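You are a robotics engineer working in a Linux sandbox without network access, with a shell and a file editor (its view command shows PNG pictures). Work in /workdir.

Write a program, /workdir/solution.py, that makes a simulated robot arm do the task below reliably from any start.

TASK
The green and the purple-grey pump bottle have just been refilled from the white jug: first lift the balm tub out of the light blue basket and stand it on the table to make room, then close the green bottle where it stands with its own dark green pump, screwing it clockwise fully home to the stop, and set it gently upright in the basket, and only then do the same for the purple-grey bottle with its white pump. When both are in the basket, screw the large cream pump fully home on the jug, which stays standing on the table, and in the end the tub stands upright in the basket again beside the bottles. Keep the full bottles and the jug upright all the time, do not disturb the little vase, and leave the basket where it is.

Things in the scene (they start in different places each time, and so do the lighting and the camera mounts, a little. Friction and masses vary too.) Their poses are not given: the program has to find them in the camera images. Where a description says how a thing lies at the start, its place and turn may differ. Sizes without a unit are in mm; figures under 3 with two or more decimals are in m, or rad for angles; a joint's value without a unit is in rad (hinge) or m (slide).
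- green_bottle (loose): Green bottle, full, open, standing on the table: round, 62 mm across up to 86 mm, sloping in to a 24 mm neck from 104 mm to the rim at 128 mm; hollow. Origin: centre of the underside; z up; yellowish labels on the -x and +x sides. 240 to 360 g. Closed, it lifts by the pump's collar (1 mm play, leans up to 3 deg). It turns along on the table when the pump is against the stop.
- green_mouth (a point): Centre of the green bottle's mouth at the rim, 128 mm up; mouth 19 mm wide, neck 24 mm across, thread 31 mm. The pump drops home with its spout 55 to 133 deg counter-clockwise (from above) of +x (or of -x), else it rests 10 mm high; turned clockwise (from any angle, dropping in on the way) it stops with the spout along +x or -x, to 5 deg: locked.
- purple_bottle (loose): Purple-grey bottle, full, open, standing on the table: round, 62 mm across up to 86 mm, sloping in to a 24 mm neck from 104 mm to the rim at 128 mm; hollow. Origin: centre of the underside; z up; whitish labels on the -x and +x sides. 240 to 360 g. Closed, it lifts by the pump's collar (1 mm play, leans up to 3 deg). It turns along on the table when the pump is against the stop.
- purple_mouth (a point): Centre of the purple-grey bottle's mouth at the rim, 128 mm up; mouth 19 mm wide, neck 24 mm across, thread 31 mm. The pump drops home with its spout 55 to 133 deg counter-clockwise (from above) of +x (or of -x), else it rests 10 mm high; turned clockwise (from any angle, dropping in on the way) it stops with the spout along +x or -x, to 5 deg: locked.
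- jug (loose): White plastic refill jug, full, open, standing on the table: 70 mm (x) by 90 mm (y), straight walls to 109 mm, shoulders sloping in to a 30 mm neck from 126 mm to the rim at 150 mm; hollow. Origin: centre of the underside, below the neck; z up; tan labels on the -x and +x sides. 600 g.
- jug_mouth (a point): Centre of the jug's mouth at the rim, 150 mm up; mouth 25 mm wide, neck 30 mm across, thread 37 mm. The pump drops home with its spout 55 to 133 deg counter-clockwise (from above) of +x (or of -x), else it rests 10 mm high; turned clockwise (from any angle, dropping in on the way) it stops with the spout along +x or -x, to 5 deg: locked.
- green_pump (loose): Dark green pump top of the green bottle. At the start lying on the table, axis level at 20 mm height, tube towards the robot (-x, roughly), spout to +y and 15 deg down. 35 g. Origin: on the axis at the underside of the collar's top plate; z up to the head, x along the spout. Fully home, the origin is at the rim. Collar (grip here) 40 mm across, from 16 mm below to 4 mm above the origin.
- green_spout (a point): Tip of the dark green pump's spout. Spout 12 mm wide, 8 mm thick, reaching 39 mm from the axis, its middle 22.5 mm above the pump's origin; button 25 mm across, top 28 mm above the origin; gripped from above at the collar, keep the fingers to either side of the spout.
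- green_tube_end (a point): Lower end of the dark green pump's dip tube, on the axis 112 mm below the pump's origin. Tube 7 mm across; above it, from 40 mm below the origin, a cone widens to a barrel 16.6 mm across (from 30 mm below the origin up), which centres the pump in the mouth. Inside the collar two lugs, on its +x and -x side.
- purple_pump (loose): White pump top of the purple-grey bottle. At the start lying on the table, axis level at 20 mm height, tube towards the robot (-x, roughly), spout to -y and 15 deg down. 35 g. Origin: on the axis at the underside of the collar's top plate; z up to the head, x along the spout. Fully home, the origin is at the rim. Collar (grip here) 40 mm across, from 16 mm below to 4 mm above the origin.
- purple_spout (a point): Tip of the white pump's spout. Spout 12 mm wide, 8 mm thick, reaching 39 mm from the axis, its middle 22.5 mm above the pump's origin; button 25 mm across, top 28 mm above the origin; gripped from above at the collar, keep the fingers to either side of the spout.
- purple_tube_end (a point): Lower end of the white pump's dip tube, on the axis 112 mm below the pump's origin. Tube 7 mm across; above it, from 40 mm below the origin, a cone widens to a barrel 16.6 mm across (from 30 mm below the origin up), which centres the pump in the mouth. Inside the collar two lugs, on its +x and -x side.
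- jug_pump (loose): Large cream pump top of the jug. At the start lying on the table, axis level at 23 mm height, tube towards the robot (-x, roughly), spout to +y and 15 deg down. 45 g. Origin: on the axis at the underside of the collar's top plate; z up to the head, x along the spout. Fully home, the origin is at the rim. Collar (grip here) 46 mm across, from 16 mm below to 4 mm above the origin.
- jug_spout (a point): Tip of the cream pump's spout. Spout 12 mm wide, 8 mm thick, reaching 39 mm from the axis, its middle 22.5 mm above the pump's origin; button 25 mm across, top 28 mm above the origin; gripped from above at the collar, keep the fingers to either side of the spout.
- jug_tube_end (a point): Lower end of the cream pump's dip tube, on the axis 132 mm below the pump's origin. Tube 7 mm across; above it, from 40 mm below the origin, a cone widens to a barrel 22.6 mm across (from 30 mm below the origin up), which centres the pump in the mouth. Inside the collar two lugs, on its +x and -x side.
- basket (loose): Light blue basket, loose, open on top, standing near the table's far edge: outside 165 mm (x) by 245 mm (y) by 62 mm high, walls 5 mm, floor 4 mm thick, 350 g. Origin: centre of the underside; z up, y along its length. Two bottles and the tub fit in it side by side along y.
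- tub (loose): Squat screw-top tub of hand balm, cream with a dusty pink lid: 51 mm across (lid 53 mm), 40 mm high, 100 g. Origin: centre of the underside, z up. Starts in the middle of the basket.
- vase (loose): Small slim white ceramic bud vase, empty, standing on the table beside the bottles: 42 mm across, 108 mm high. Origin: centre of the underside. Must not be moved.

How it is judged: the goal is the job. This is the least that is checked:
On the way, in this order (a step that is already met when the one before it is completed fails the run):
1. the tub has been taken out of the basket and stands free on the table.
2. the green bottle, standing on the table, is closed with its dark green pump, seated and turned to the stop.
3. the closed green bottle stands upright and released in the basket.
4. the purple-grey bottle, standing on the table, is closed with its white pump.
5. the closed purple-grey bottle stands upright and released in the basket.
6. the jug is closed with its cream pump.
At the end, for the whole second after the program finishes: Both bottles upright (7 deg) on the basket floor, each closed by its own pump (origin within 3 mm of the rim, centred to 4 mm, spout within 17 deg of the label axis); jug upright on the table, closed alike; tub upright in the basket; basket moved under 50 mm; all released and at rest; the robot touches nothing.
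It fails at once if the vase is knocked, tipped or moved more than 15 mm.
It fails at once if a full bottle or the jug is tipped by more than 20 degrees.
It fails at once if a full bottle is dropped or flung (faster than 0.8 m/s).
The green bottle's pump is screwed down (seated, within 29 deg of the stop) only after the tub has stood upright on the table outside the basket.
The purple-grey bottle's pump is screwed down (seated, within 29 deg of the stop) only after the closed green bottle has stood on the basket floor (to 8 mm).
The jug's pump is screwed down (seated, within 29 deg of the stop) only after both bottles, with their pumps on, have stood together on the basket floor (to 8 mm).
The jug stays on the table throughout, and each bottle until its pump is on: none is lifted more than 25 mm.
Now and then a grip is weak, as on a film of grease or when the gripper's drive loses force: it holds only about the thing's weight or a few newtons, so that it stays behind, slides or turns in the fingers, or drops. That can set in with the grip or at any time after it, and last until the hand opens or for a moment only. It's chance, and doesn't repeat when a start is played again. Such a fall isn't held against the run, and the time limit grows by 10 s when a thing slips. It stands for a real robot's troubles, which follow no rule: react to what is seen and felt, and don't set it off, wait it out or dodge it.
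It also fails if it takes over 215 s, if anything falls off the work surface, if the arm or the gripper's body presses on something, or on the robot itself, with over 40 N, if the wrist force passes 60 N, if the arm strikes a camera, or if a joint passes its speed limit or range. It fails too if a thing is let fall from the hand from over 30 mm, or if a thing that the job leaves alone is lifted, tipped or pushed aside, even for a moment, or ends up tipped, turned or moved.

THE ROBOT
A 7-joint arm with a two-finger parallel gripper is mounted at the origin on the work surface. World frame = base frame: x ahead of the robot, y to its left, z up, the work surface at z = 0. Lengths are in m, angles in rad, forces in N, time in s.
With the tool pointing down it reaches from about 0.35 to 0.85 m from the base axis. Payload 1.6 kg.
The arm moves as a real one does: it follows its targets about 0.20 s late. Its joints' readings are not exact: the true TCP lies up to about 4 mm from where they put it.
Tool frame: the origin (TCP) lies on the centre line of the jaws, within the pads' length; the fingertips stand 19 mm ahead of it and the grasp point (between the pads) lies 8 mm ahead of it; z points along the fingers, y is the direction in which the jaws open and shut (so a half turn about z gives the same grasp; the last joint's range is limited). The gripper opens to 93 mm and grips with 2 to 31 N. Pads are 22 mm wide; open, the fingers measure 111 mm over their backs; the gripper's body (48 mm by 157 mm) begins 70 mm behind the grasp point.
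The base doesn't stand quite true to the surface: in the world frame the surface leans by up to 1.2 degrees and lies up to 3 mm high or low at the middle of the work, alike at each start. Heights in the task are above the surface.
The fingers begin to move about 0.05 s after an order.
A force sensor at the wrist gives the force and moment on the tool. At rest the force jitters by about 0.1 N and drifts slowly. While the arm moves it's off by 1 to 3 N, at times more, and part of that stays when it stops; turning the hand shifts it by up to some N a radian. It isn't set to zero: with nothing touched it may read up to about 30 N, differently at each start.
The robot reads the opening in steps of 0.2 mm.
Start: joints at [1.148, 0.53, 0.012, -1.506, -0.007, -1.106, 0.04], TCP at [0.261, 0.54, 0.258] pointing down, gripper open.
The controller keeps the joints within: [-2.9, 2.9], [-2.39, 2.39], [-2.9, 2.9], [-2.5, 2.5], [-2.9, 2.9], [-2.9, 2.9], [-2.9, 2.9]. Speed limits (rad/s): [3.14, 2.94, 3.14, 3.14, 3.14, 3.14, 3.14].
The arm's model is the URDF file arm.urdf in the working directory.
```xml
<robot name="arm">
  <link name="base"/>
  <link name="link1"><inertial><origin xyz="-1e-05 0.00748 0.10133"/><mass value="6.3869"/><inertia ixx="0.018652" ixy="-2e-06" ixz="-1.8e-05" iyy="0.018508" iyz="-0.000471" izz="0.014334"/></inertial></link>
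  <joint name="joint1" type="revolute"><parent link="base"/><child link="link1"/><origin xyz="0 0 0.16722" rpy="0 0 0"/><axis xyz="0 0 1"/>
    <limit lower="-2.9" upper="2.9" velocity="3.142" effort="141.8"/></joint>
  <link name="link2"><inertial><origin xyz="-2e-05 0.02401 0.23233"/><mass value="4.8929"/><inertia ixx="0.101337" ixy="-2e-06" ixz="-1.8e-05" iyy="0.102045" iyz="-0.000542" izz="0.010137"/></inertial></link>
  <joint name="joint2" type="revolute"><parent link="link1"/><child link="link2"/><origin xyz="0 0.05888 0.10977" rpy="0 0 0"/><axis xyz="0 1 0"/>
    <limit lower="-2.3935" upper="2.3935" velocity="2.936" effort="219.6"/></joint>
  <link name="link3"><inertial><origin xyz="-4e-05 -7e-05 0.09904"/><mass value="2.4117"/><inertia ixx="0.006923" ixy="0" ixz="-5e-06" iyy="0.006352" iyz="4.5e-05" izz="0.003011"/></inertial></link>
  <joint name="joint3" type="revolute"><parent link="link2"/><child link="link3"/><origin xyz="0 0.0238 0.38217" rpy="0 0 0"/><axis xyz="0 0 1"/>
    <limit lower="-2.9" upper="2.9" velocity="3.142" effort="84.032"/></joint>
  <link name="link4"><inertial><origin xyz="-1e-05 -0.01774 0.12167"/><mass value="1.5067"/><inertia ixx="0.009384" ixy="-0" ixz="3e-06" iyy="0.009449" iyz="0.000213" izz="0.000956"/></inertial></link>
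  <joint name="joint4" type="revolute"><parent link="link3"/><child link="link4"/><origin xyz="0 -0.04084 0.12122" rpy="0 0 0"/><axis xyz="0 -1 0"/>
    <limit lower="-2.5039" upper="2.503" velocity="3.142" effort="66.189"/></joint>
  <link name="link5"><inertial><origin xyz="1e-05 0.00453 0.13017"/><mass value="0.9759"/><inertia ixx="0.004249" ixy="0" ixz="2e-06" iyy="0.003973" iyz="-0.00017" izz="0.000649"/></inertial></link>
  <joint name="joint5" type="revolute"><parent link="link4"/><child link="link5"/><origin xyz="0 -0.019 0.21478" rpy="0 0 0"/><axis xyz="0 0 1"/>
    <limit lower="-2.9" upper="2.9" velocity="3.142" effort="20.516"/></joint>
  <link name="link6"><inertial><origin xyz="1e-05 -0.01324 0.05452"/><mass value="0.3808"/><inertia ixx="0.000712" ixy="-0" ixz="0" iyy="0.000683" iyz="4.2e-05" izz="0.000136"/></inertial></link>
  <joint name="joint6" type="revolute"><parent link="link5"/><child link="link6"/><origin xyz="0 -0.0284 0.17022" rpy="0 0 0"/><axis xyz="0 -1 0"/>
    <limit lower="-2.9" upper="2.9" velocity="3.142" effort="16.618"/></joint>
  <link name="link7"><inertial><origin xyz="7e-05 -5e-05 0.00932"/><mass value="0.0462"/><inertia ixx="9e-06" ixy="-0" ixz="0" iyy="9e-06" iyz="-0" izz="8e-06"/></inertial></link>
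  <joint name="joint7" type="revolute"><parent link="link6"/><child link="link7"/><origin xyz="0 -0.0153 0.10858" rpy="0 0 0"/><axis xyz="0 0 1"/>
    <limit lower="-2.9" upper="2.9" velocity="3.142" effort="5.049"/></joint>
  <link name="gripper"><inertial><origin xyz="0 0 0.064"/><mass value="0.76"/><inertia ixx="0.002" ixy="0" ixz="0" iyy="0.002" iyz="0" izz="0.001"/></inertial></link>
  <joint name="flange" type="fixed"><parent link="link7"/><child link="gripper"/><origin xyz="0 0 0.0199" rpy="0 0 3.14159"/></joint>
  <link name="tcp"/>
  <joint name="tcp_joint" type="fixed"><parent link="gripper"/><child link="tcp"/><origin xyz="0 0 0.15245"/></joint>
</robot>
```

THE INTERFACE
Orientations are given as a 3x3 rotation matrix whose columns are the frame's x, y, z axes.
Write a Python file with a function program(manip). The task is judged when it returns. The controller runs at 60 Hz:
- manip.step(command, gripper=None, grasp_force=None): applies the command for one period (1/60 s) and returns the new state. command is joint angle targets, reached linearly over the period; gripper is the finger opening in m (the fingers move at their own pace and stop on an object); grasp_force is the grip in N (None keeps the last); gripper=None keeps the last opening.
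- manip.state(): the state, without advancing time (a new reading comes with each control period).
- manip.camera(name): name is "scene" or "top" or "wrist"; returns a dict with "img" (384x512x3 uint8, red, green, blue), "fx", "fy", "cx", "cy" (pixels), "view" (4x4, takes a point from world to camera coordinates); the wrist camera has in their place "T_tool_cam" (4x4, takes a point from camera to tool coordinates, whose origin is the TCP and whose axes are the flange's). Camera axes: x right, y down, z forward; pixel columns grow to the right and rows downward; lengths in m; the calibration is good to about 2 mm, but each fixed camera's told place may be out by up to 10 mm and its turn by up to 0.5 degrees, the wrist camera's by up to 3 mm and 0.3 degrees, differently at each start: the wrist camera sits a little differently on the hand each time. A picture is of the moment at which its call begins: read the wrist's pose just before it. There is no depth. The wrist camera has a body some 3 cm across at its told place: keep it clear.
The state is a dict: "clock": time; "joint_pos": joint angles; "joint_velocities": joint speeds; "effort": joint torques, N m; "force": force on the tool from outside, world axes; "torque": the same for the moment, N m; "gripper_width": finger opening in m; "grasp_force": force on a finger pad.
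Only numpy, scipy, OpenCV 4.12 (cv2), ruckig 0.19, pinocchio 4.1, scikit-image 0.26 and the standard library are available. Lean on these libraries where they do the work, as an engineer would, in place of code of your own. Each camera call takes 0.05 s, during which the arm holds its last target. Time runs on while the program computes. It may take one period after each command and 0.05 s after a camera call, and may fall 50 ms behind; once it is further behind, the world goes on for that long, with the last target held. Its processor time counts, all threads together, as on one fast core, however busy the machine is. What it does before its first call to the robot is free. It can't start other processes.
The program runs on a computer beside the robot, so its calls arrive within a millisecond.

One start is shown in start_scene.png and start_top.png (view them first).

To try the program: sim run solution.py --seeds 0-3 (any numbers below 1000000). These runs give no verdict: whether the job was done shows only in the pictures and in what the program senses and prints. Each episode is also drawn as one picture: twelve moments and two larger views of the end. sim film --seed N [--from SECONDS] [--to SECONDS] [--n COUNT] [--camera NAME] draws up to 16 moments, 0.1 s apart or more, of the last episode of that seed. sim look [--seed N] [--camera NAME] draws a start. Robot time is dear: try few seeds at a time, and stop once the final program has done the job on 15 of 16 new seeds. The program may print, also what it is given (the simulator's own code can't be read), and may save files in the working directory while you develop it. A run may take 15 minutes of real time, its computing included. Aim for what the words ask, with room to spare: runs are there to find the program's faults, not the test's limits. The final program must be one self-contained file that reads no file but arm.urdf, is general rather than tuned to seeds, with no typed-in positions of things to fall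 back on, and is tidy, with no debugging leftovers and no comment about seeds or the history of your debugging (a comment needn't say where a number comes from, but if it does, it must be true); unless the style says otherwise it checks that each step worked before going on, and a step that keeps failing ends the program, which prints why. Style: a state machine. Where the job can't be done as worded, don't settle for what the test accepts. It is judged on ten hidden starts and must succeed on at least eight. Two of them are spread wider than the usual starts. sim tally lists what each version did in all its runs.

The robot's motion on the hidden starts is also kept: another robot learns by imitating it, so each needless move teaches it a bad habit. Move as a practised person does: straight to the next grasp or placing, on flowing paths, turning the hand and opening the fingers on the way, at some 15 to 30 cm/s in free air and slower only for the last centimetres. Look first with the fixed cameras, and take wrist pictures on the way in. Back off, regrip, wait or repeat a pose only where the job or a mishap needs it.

View /workdir/start_scene.png

View /workdir/start_top.png

```bash
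cd /workdir; ls -la; sim --help; sim run --help; sim film --help; sim look --help; nproc; free -g; python3 -V; cat arm.urdf | head -5
```

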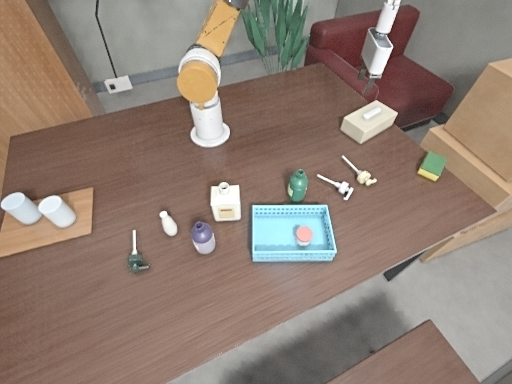

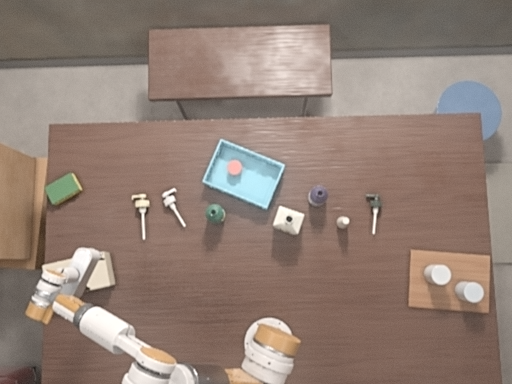

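```text
total 544
drwxr-xr-x  3 agent agent   4096 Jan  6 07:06 .
drwxr-xr-x 23 root  root    4096 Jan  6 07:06 ..
-rw-r--r--  1 agent agent   3467 Jan  1  1970 arm.urdf
drwxr-xr-x  2 agent agent   4096 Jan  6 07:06 pics
-rw-r--r--  1 agent agent 272293 Jan  1  1970 start_scene.png
-rw-r--r--  1 agent agent 264219 Jan  1  1970 start_top.png
usage: sim [-h] {run,look,film,tally} ...

positional arguments:
  {run,look,film,tally}

options:
  -h, --help            show this help message and exit
usage: sim run [-h] [--seeds SEEDS] [--film] program

positional arguments:
  program

options:
  -h, --help     show this help message and exit
  --seeds SEEDS
  --film
usage: sim film [-h] [--seed SEED] [--from START] [--to STOP] [--n N]
                [--camera CAMERA]

options:
  -h, --help       show this help message and exit
  --seed SEED
  --from START
  --to STOP
  --n N
  --camera CAMERA
usage: sim look [-h] [--seed SEED] [--camera CAMERA]

options:
  -h, --help       show this help message and exit
  --seed SEED
  --camera CAMERA
4
               total        used        free      shared  buff/cache   available
Mem:               7           0           6           0           0           7
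Swap:              0           0           0
Python 3.13.15
<robot name="arm">
  <link name="base"/>
  <link name="link1"><inertial><origin xyz="-1e-05 0.00748 0.10133"/><mass value="6.3869"/><inertia ixx="0.018652" ixy="-2e-06" ixz="-1.8e-05" iyy="0.018508" iyz="-0.000471" izz="0.014334"/></inertial></link>
  <joint name="joint1" type="revolute"><parent link="base"/><child link="link1"/><origin xyz="0 0 0.16722" rpy="0 0 0"/><axis xyz="0 0 1"/>
    <limit lower="-2.9" upper="2.9" velocity="3.142" effort="141.8"/></joint>
```

```bash
cd /workdir; for s in 0 1 2 3 4 5; do sim look --seed $s --camera top; done; sim look --seed 0 --camera wrist; sim look --seed 0 --camera scene; ls -la pics; sim tally
```

```text
picture: /workdir/pics/look_1.png
picture: /workdir/pics/look_2.png
picture: /workdir/pics/look_3.png
picture: /workdir/pics/look_4.png
picture: /workdir/pics/look_5.png
picture: /workdir/pics/look_6.png
picture: /workdir/pics/look_7.png
picture: /workdir/pics/look_8.png
total 2088
drwxr-xr-x 2 agent agent   4096 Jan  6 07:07 .
drwxr-xr-x 3 agent agent   4096 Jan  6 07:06 ..
-rw-r--r-- 1 agent agent 263056 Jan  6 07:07 look_1.png
-rw-r--r-- 1 agent agent 257501 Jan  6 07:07 look_2.png
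-rw-r--r-- 1 agent agent 263214 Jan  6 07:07 look_3.png
-rw-r--r-- 1 agent agent 267348 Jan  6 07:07 look_4.png
-rw-r--r-- 1 agent agent 262564 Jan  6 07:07 look_5.png
-rw-r--r-- 1 agent agent 267281 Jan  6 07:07 look_6.png
-rw-r--r-- 1 agent agent 248420 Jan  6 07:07 look_7.png
-rw-r--r-- 1 agent agent 280744 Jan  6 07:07 look_8.png
no runs yet
```

```bash
cd /workdir; mkdir -p dev; cat > dev/mont.py <<'E'
import sys,cv2,numpy as np
out=sys.argv[1]; nc=int(sys.argv[2]); ims=[cv2.imread(f) for f in sys.argv[3:]]
while len(ims)%nc: ims.append(np.zeros_like(ims[0]))
cv2.imwrite(out,np.vstack([np.hstack(ims[i:i+nc]) for i in range(0,len(ims),nc)]))
E
python3 dev/mont.py dev/m.png 3 pics/look_[1-8].png
```

View /workdir/dev/m.png

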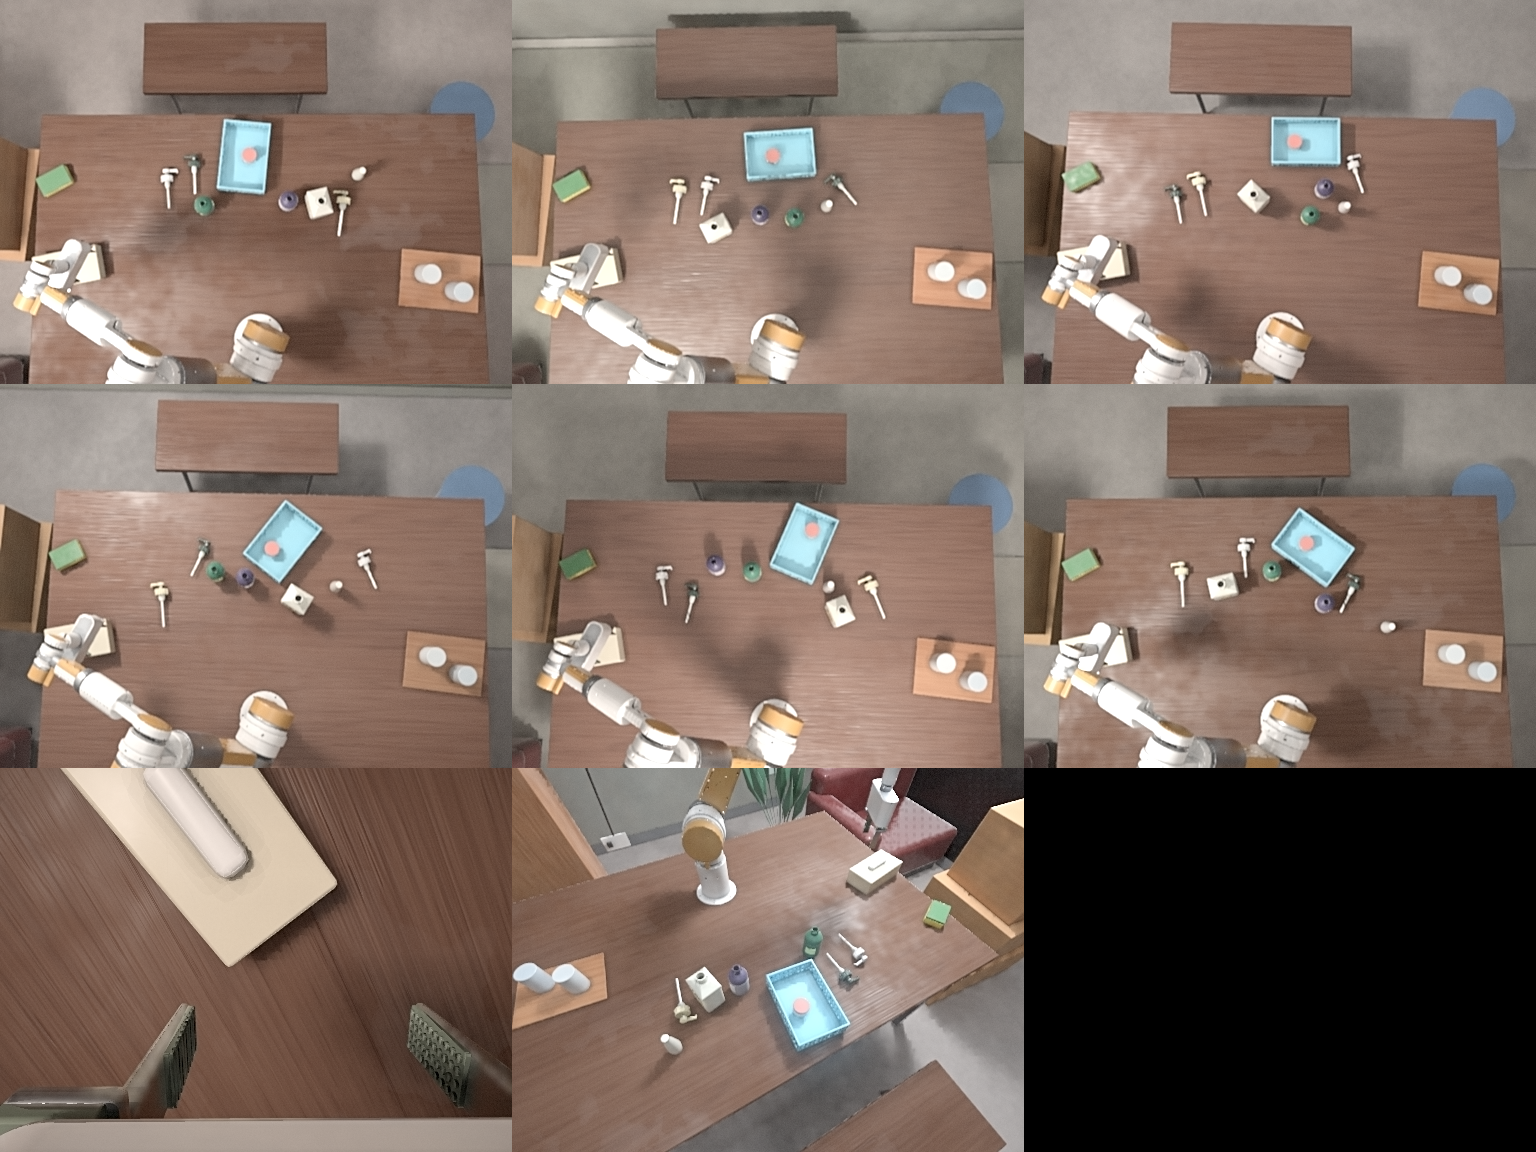

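```bash
cd /workdir; mkdir -p dev/d; cat > dev/grab.py <<'E'
import numpy as np, pickle, time, os
def program(manip):
    s=manip.state()
    d={n:manip.camera(n) for n in ('top','scene','wrist')}
    d['state']=s
    n=len([f for f in os.listdir('/workdir/dev/d') if f.startswith('g')])
    pickle.dump(d,open(f'/workdir/dev/d/g{int(time.time()*1000)%100000000}_{os.getpid()}.pkl','wb'))
    np.set_printoptions(precision=4,suppress=True)
    print(s)
    for k in ('top','scene','wrist'):
        print(k,{a:b for a,b in d[k].items() if a!='img'})
E
time sim run dev/grab.py --seeds 0-1; ls dev/d pics; sim tally
```

```text
seed 0: ran (1.45 s)
  peaks (forces smoothed over 0.04 s; joint_speed as a share of its limit): {'wrist_N': 0.01, 'joint_speed': 0.0}
  printed:
    {'clock': 0.0, 'joint_pos': array([ 1.1482,  0.5299,  0.0119, -1.5056, -0.0066, -1.1062,  0.0404]), 'joint_velocities': array([-0.0024, -0.0008, -0.0016,  0.0002,  0.0012,  0.0042,  0.0003]), 'effort': array([ -0.3819, -31.7618,  -1.4565,   9.4946,  -0.45  ,  -0.0128,
             0.0395]), 'force': array([ 2.3881,  4.2919, -7.17  ]), 'torque': array([ 0.0994, -0.1337, -0.0489]), 'grasp_force': 0.0, 'gripper_width': 0.09320300000000001}
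    top {'fx': 517.7598775743663, 'fy': 517.7598775743663, 'cx': 259.48220086883674, 'cy': 196.02404651955848, 'view': array([[-0.0102, -0.9999, -0.0137,  0.0025],
           [-0.9939,  0.0117, -0.1095,  0.5052],
           [ 0.1096,  0.0125, -0.9939,  1.8189],
           [ 0.    ,  0.    ,  0.    ,  1.    ]])}
    scene {'fx': 264.47306047764755, 'fy': 264.47306047764755, 'cx': 258.3149433576692, 'cy': 190.90236708520223, 'view': array([[ 0.474 ,  0.8804,  0.0127, -0.2377],
           [ 0.7286, -0.3841, -0.5671, -0.2857],
           [-0.4944,  0.278 , -0.8236,  1.1741],
           [ 0.    ,  0.    ,  0.    ,  1.    ]])}
    wrist {'fx': 367.94505292231753, 'fy': 367.94505292231753, 'cx': 260.49713194032967, 'cy': 191.45612965394383, 'T_tool_cam': array([[ 0.0001, -0.9682, -0.2502,  0.0667],
           [ 1.    ,  0.0001, -0.0001, -0.0176],
           [ 0.0001, -0.2502,  0.9682, -0.1331],
           [ 0.    ,  0.    ,  0.    ,  1.    ]])}
seed 1: ran (1.45 s)
  peaks (forces smoothed over 0.04 s; joint_speed as a share of its limit): {'wrist_N': 0.01, 'joint_speed': 0.0}
  printed:
    {'clock': 0.0, 'joint_pos': array([ 1.1482,  0.5299,  0.0119, -1.5057, -0.0066, -1.1061,  0.0404]), 'joint_velocities': array([-0.0021,  0.    ,  0.0027,  0.0022,  0.0014,  0.0024,  0.0009]), 'effort': array([ -0.3761, -31.719 ,  -1.4359,   9.5456,  -0.4119,   0.0036,
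             0.0388]), 'force': array([ 0.5568, -4.3041, -1.8546]), 'torque': array([-0.0412,  0.0099, -0.0533]), 'grasp_force': 0.0, 'gripper_width': 0.09320300000000001}
    top {'fx': 517.7598775743663, 'fy': 517.7598775743663, 'cx': 259.48220086883674, 'cy': 196.02404651955848, 'view': array([[-0.02  , -0.9996, -0.0213,  0.0315],
           [-0.9931,  0.0224, -0.1152,  0.4956],
           [ 0.1156,  0.0188, -0.9931,  1.8362],
           [ 0.    ,  0.    ,  0.    ,  1.    ]])}
    scene {'fx': 264.47306047764755, 'fy': 264.47306047764755, 'cx': 258.3149433576692, 'cy': 190.90236708520223, 'view': array([[ 0.5154,  0.8568,  0.0161, -0.2678],
           [ 0.692 , -0.405 , -0.5976, -0.269 ],
           [-0.5055,  0.3192, -0.8017,  1.1499],
           [ 0.    ,  0.    ,  0.    ,  1.    ]])}
    wrist {'fx': 367.94505292231753, 'fy': 367.94505292231753, 'cx': 260.49713194032967, 'cy': 191.45612965394383, 'T_tool_cam': array([[ 0.0001, -0.9682, -0.2502,  0.0667],
           [ 1.    ,  0.0001, -0.0001, -0.0176],
           [ 0.0001, -0.2502,  0.9682, -0.1331],
           [ 0.    ,  0.    ,  0.    ,  1.    ]])}
2 run
dev/d:
g19285469_1366.pkl
g19286165_1365.pkl

pics:
look_1.png
look_2.png
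look_3.png
look_4.png
look_5.png
look_6.png
look_7.png
look_8.png
version 1, dev/grab.py: 2 runs, on seeds 0-1; peak wrist force 0 N, highest fall 0 mm, largest shift of a thing to be left alone 0 mm
The program as it stands hasn't run.

real	0m5.135s
user	0m0.044s
sys	0m0.001s
```

```bash
cd /workdir; cat > dev/grab.py <<'E'
import numpy as np, pickle, time, os
def program(manip):
    s=manip.state()
    d={n:manip.camera(n) for n in ('top','scene','wrist')}
    d['state']=s
    f=f'g{int(time.time()*1000)%100000000}_{os.getpid()}'
    pickle.dump(d,open(f'/workdir/dev/d/{f}.pkl','wb'))
    print(f)
E
rm dev/d/*; sim run dev/grab.py --seeds 0-23 > dev/grab.log; python3 - <<'E'
import re,os
t=open('/workdir/dev/grab.log').read()
for s,f in re.findall(r'seed (\d+):.*?printed:\s+(g\S+)',t,re.S): os.rename(f'/workdir/dev/d/{f}.pkl',f'/workdir/dev/d/s{s}.pkl')
import pickle,cv2,numpy as np
D=[pickle.load(open(f'/workdir/dev/d/s{i}.pkl','rb')) for i in range(24)]
ims=[cv2.resize(d['top']['img'][95:275,110:420,::-1],None,fx=1.5,fy=1.5,interpolation=cv2.INTER_CUBIC) for d in D]
cv2.imwrite('/workdir/dev/m.png',np.vstack([np.hstack(ims[i:i+4]) for i in range(0,24,4)]))
a=cv2.resize(D[0]['top']['img'][105:255,140:390,::-1],None,fx=5,fy=5,interpolation=cv2.INTER_CUBIC)
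b=cv2.resize(D[0]['scene']['img'][140:300,130:380,::-1],None,fx=5,fy=5,interpolation=cv2.INTER_CUBIC)
cv2.imwrite('/workdir/dev/m2.png',np.vstack([a,b]))
for k in('top','scene'):
  print(np.array([np.linalg.inv(d[k]['view'])[:3,3] for d in D[:6]]))
E
```

View /workdir/dev/m.png

View /workdir/dev/m2.png

```text
[[ 3.02834189e-01 -2.60369277e-02  1.86311041e+00]
 [ 2.80538217e-01 -1.42080074e-02  1.88135629e+00]
 [ 2.95559597e-01  6.96561192e-04  1.89121456e+00]
 [ 3.08122969e-01 -1.58512091e-02  1.89093947e+00]
 [ 2.82427936e-01 -2.79132220e-02  1.88278829e+00]
 [ 2.92485893e-01 -3.53720630e-03  1.87188956e+00]]
[[ 0.90126507 -0.22688591  0.8079383 ]
 [ 0.9054204  -0.24653664  0.76541513]
 [ 0.9191332  -0.2172505   0.789719  ]
 [ 0.91967127 -0.23180835  0.79107463]
 [ 0.91684341 -0.20798342  0.79449885]
 [ 0.90936725 -0.23633915  0.79194248]]
```

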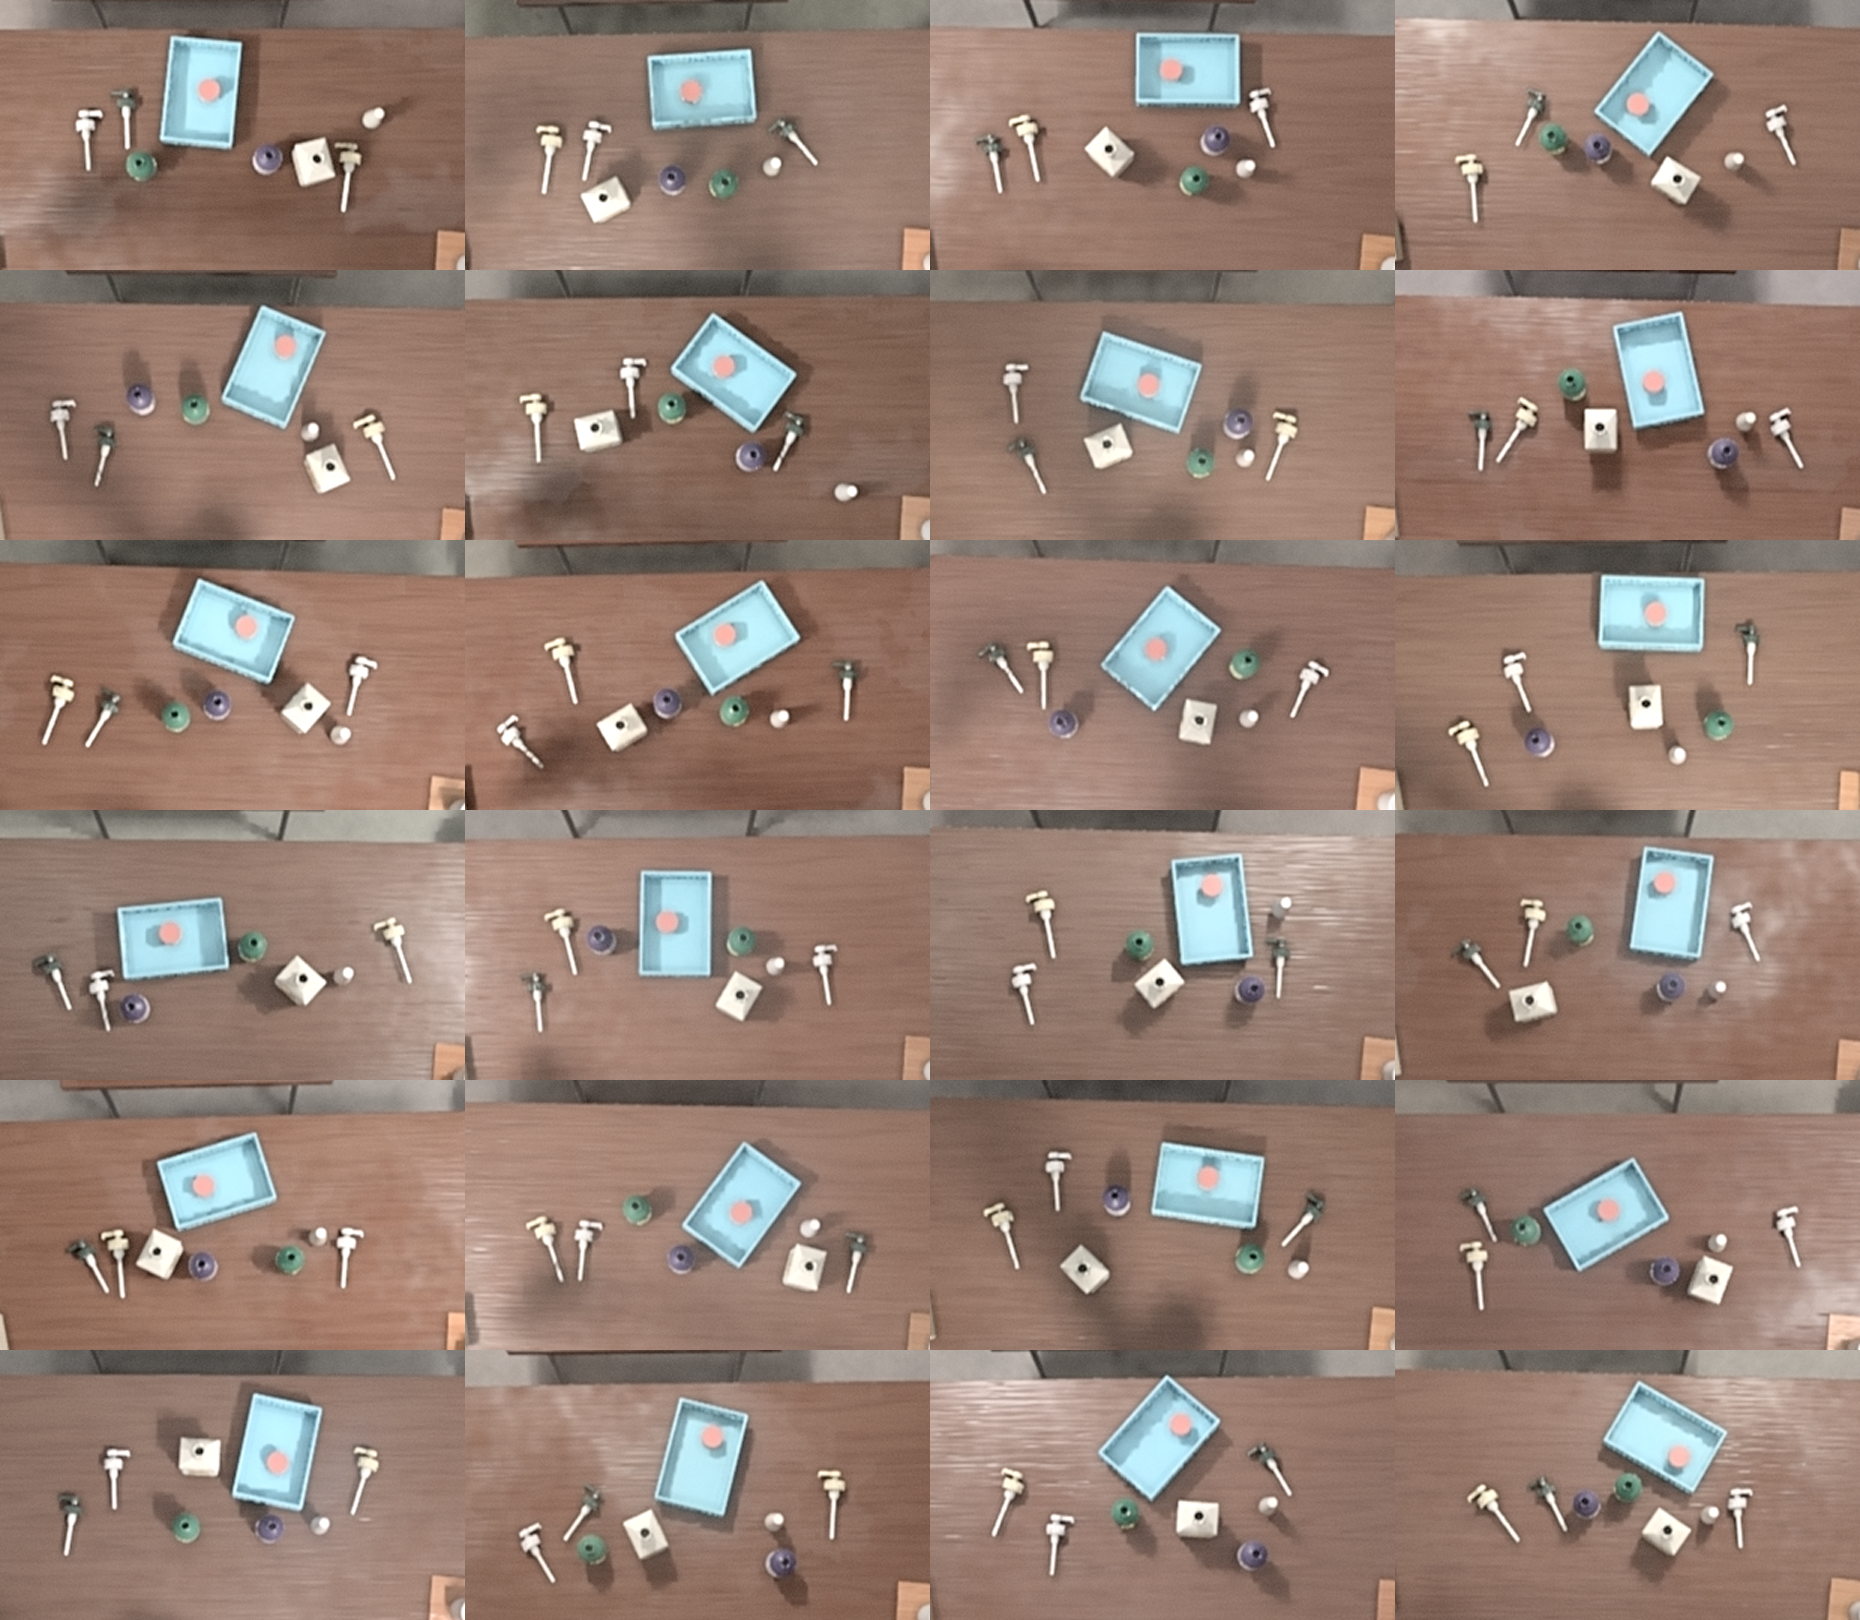

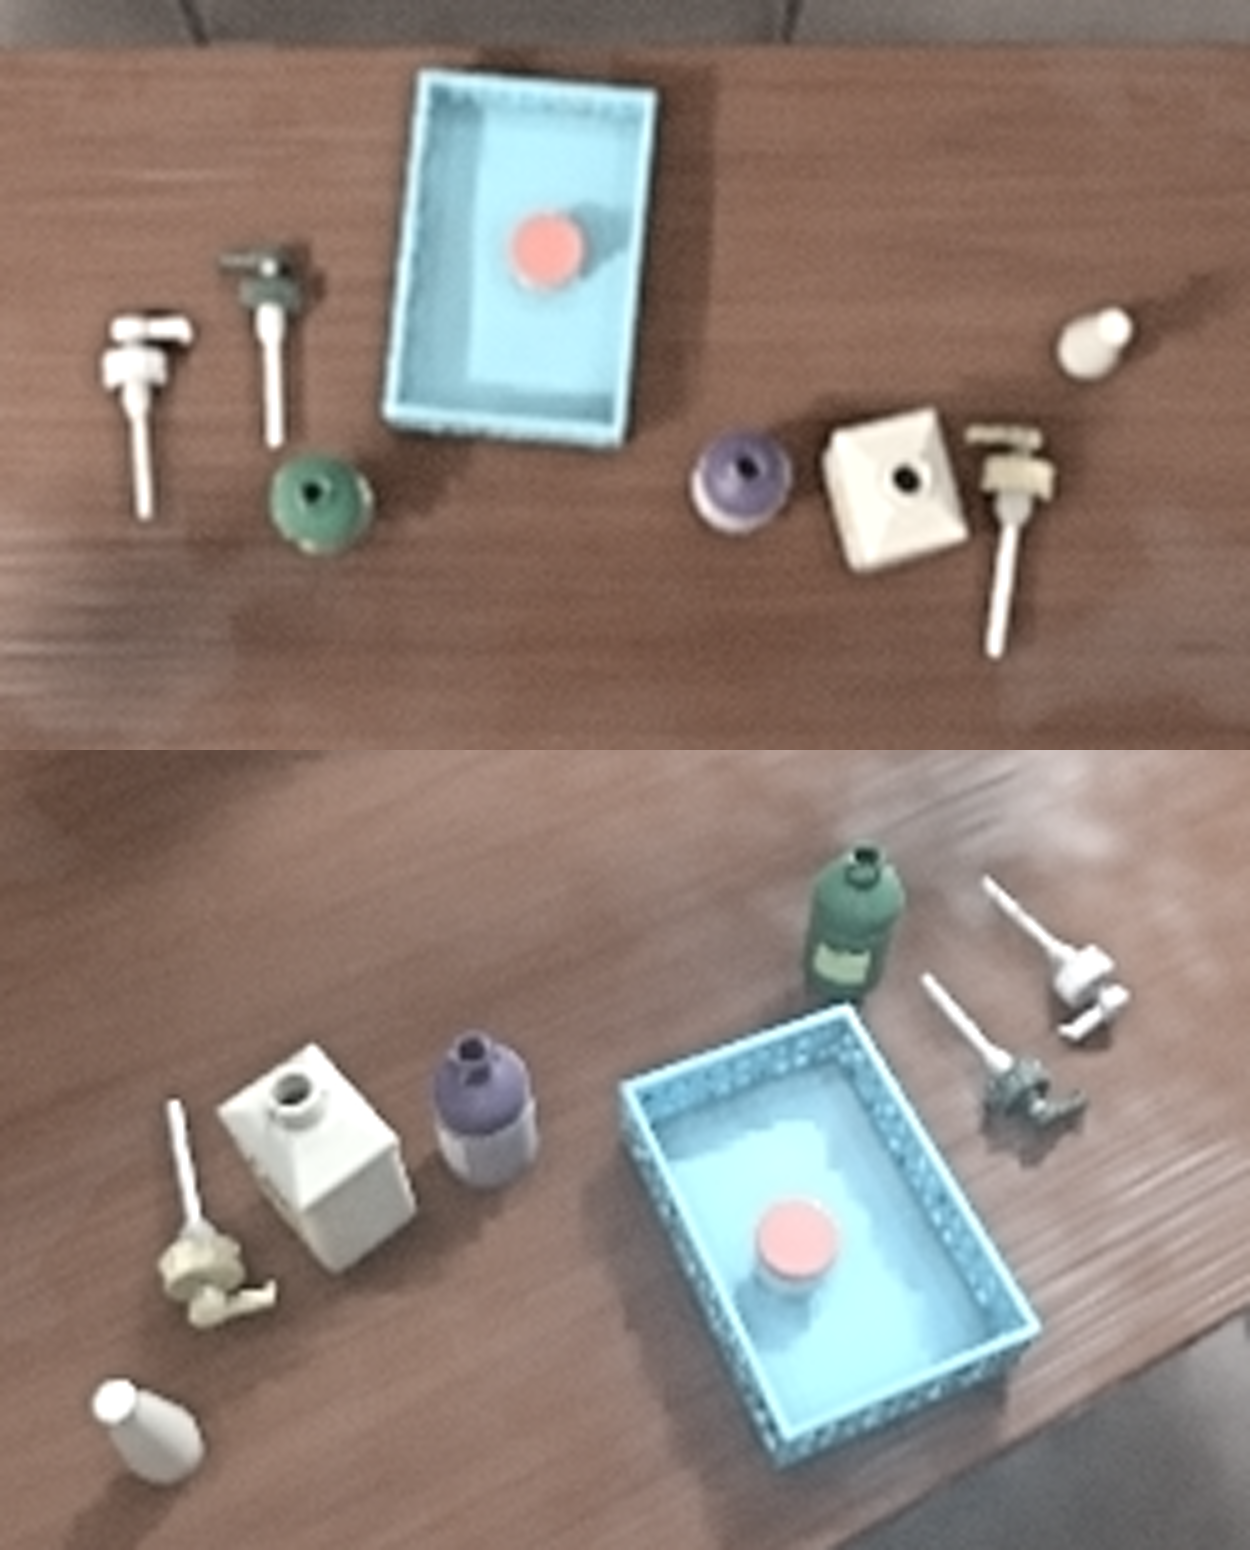

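```bash
cd /workdir; cat > dev/bp.py <<'E'
import pickle,numpy as np
d=pickle.load(open('/workdir/dev/d/s0.pkl','rb'))
def bp(c,u,v,z):
    T=np.linalg.inv(c['view']); r=T[:3,:3]@[(u-c['cx'])/c['fx'],(v-c['cy'])/c['fy'],1]; return T[:3,3]+r*(z-T[2,3])/r[2]
for n,u,v,z,u2,v2 in [('wcollar',135,368,.02,1082,970),('wtip',144,518,.02,985,878),('gcollar',270,290,.02,1015,1085),('gm',312,492,.128,866,856),('pm',746,466,.128,472,1050),('jm',907,478,.15,293,1090),('tub',547,250,.044,797,1238),('jc',1018,478,.023,200,1265)]:
    print(n,bp(d['top'],140+(u+.5)/5-.5,105+(v+.5)/5-.5,z).round(3),bp(d['scene'],130+(u2+.5)/5-.5,140+(v2-750+.5)/5-.5,z).round(3))
E
python3 dev/bp.py
```

```text
wcollar [0.575 0.331 0.02 ] [0.551 0.342 0.02 ]
wtip [0.466 0.324 0.02 ] [0.445 0.332 0.02 ]
gcollar [0.63  0.234 0.02 ] [0.608 0.237 0.02 ]
gm [0.473 0.19  0.128] [0.454 0.195 0.128]
pm [ 0.487 -0.103  0.128] [ 0.473 -0.105  0.128]
jm [ 0.475 -0.209  0.15 ] [ 0.463 -0.211  0.15 ]
tub [0.653 0.033 0.044] [0.643 0.033 0.044]
jc [ 0.487 -0.301  0.023] [ 0.474 -0.304  0.023]
```

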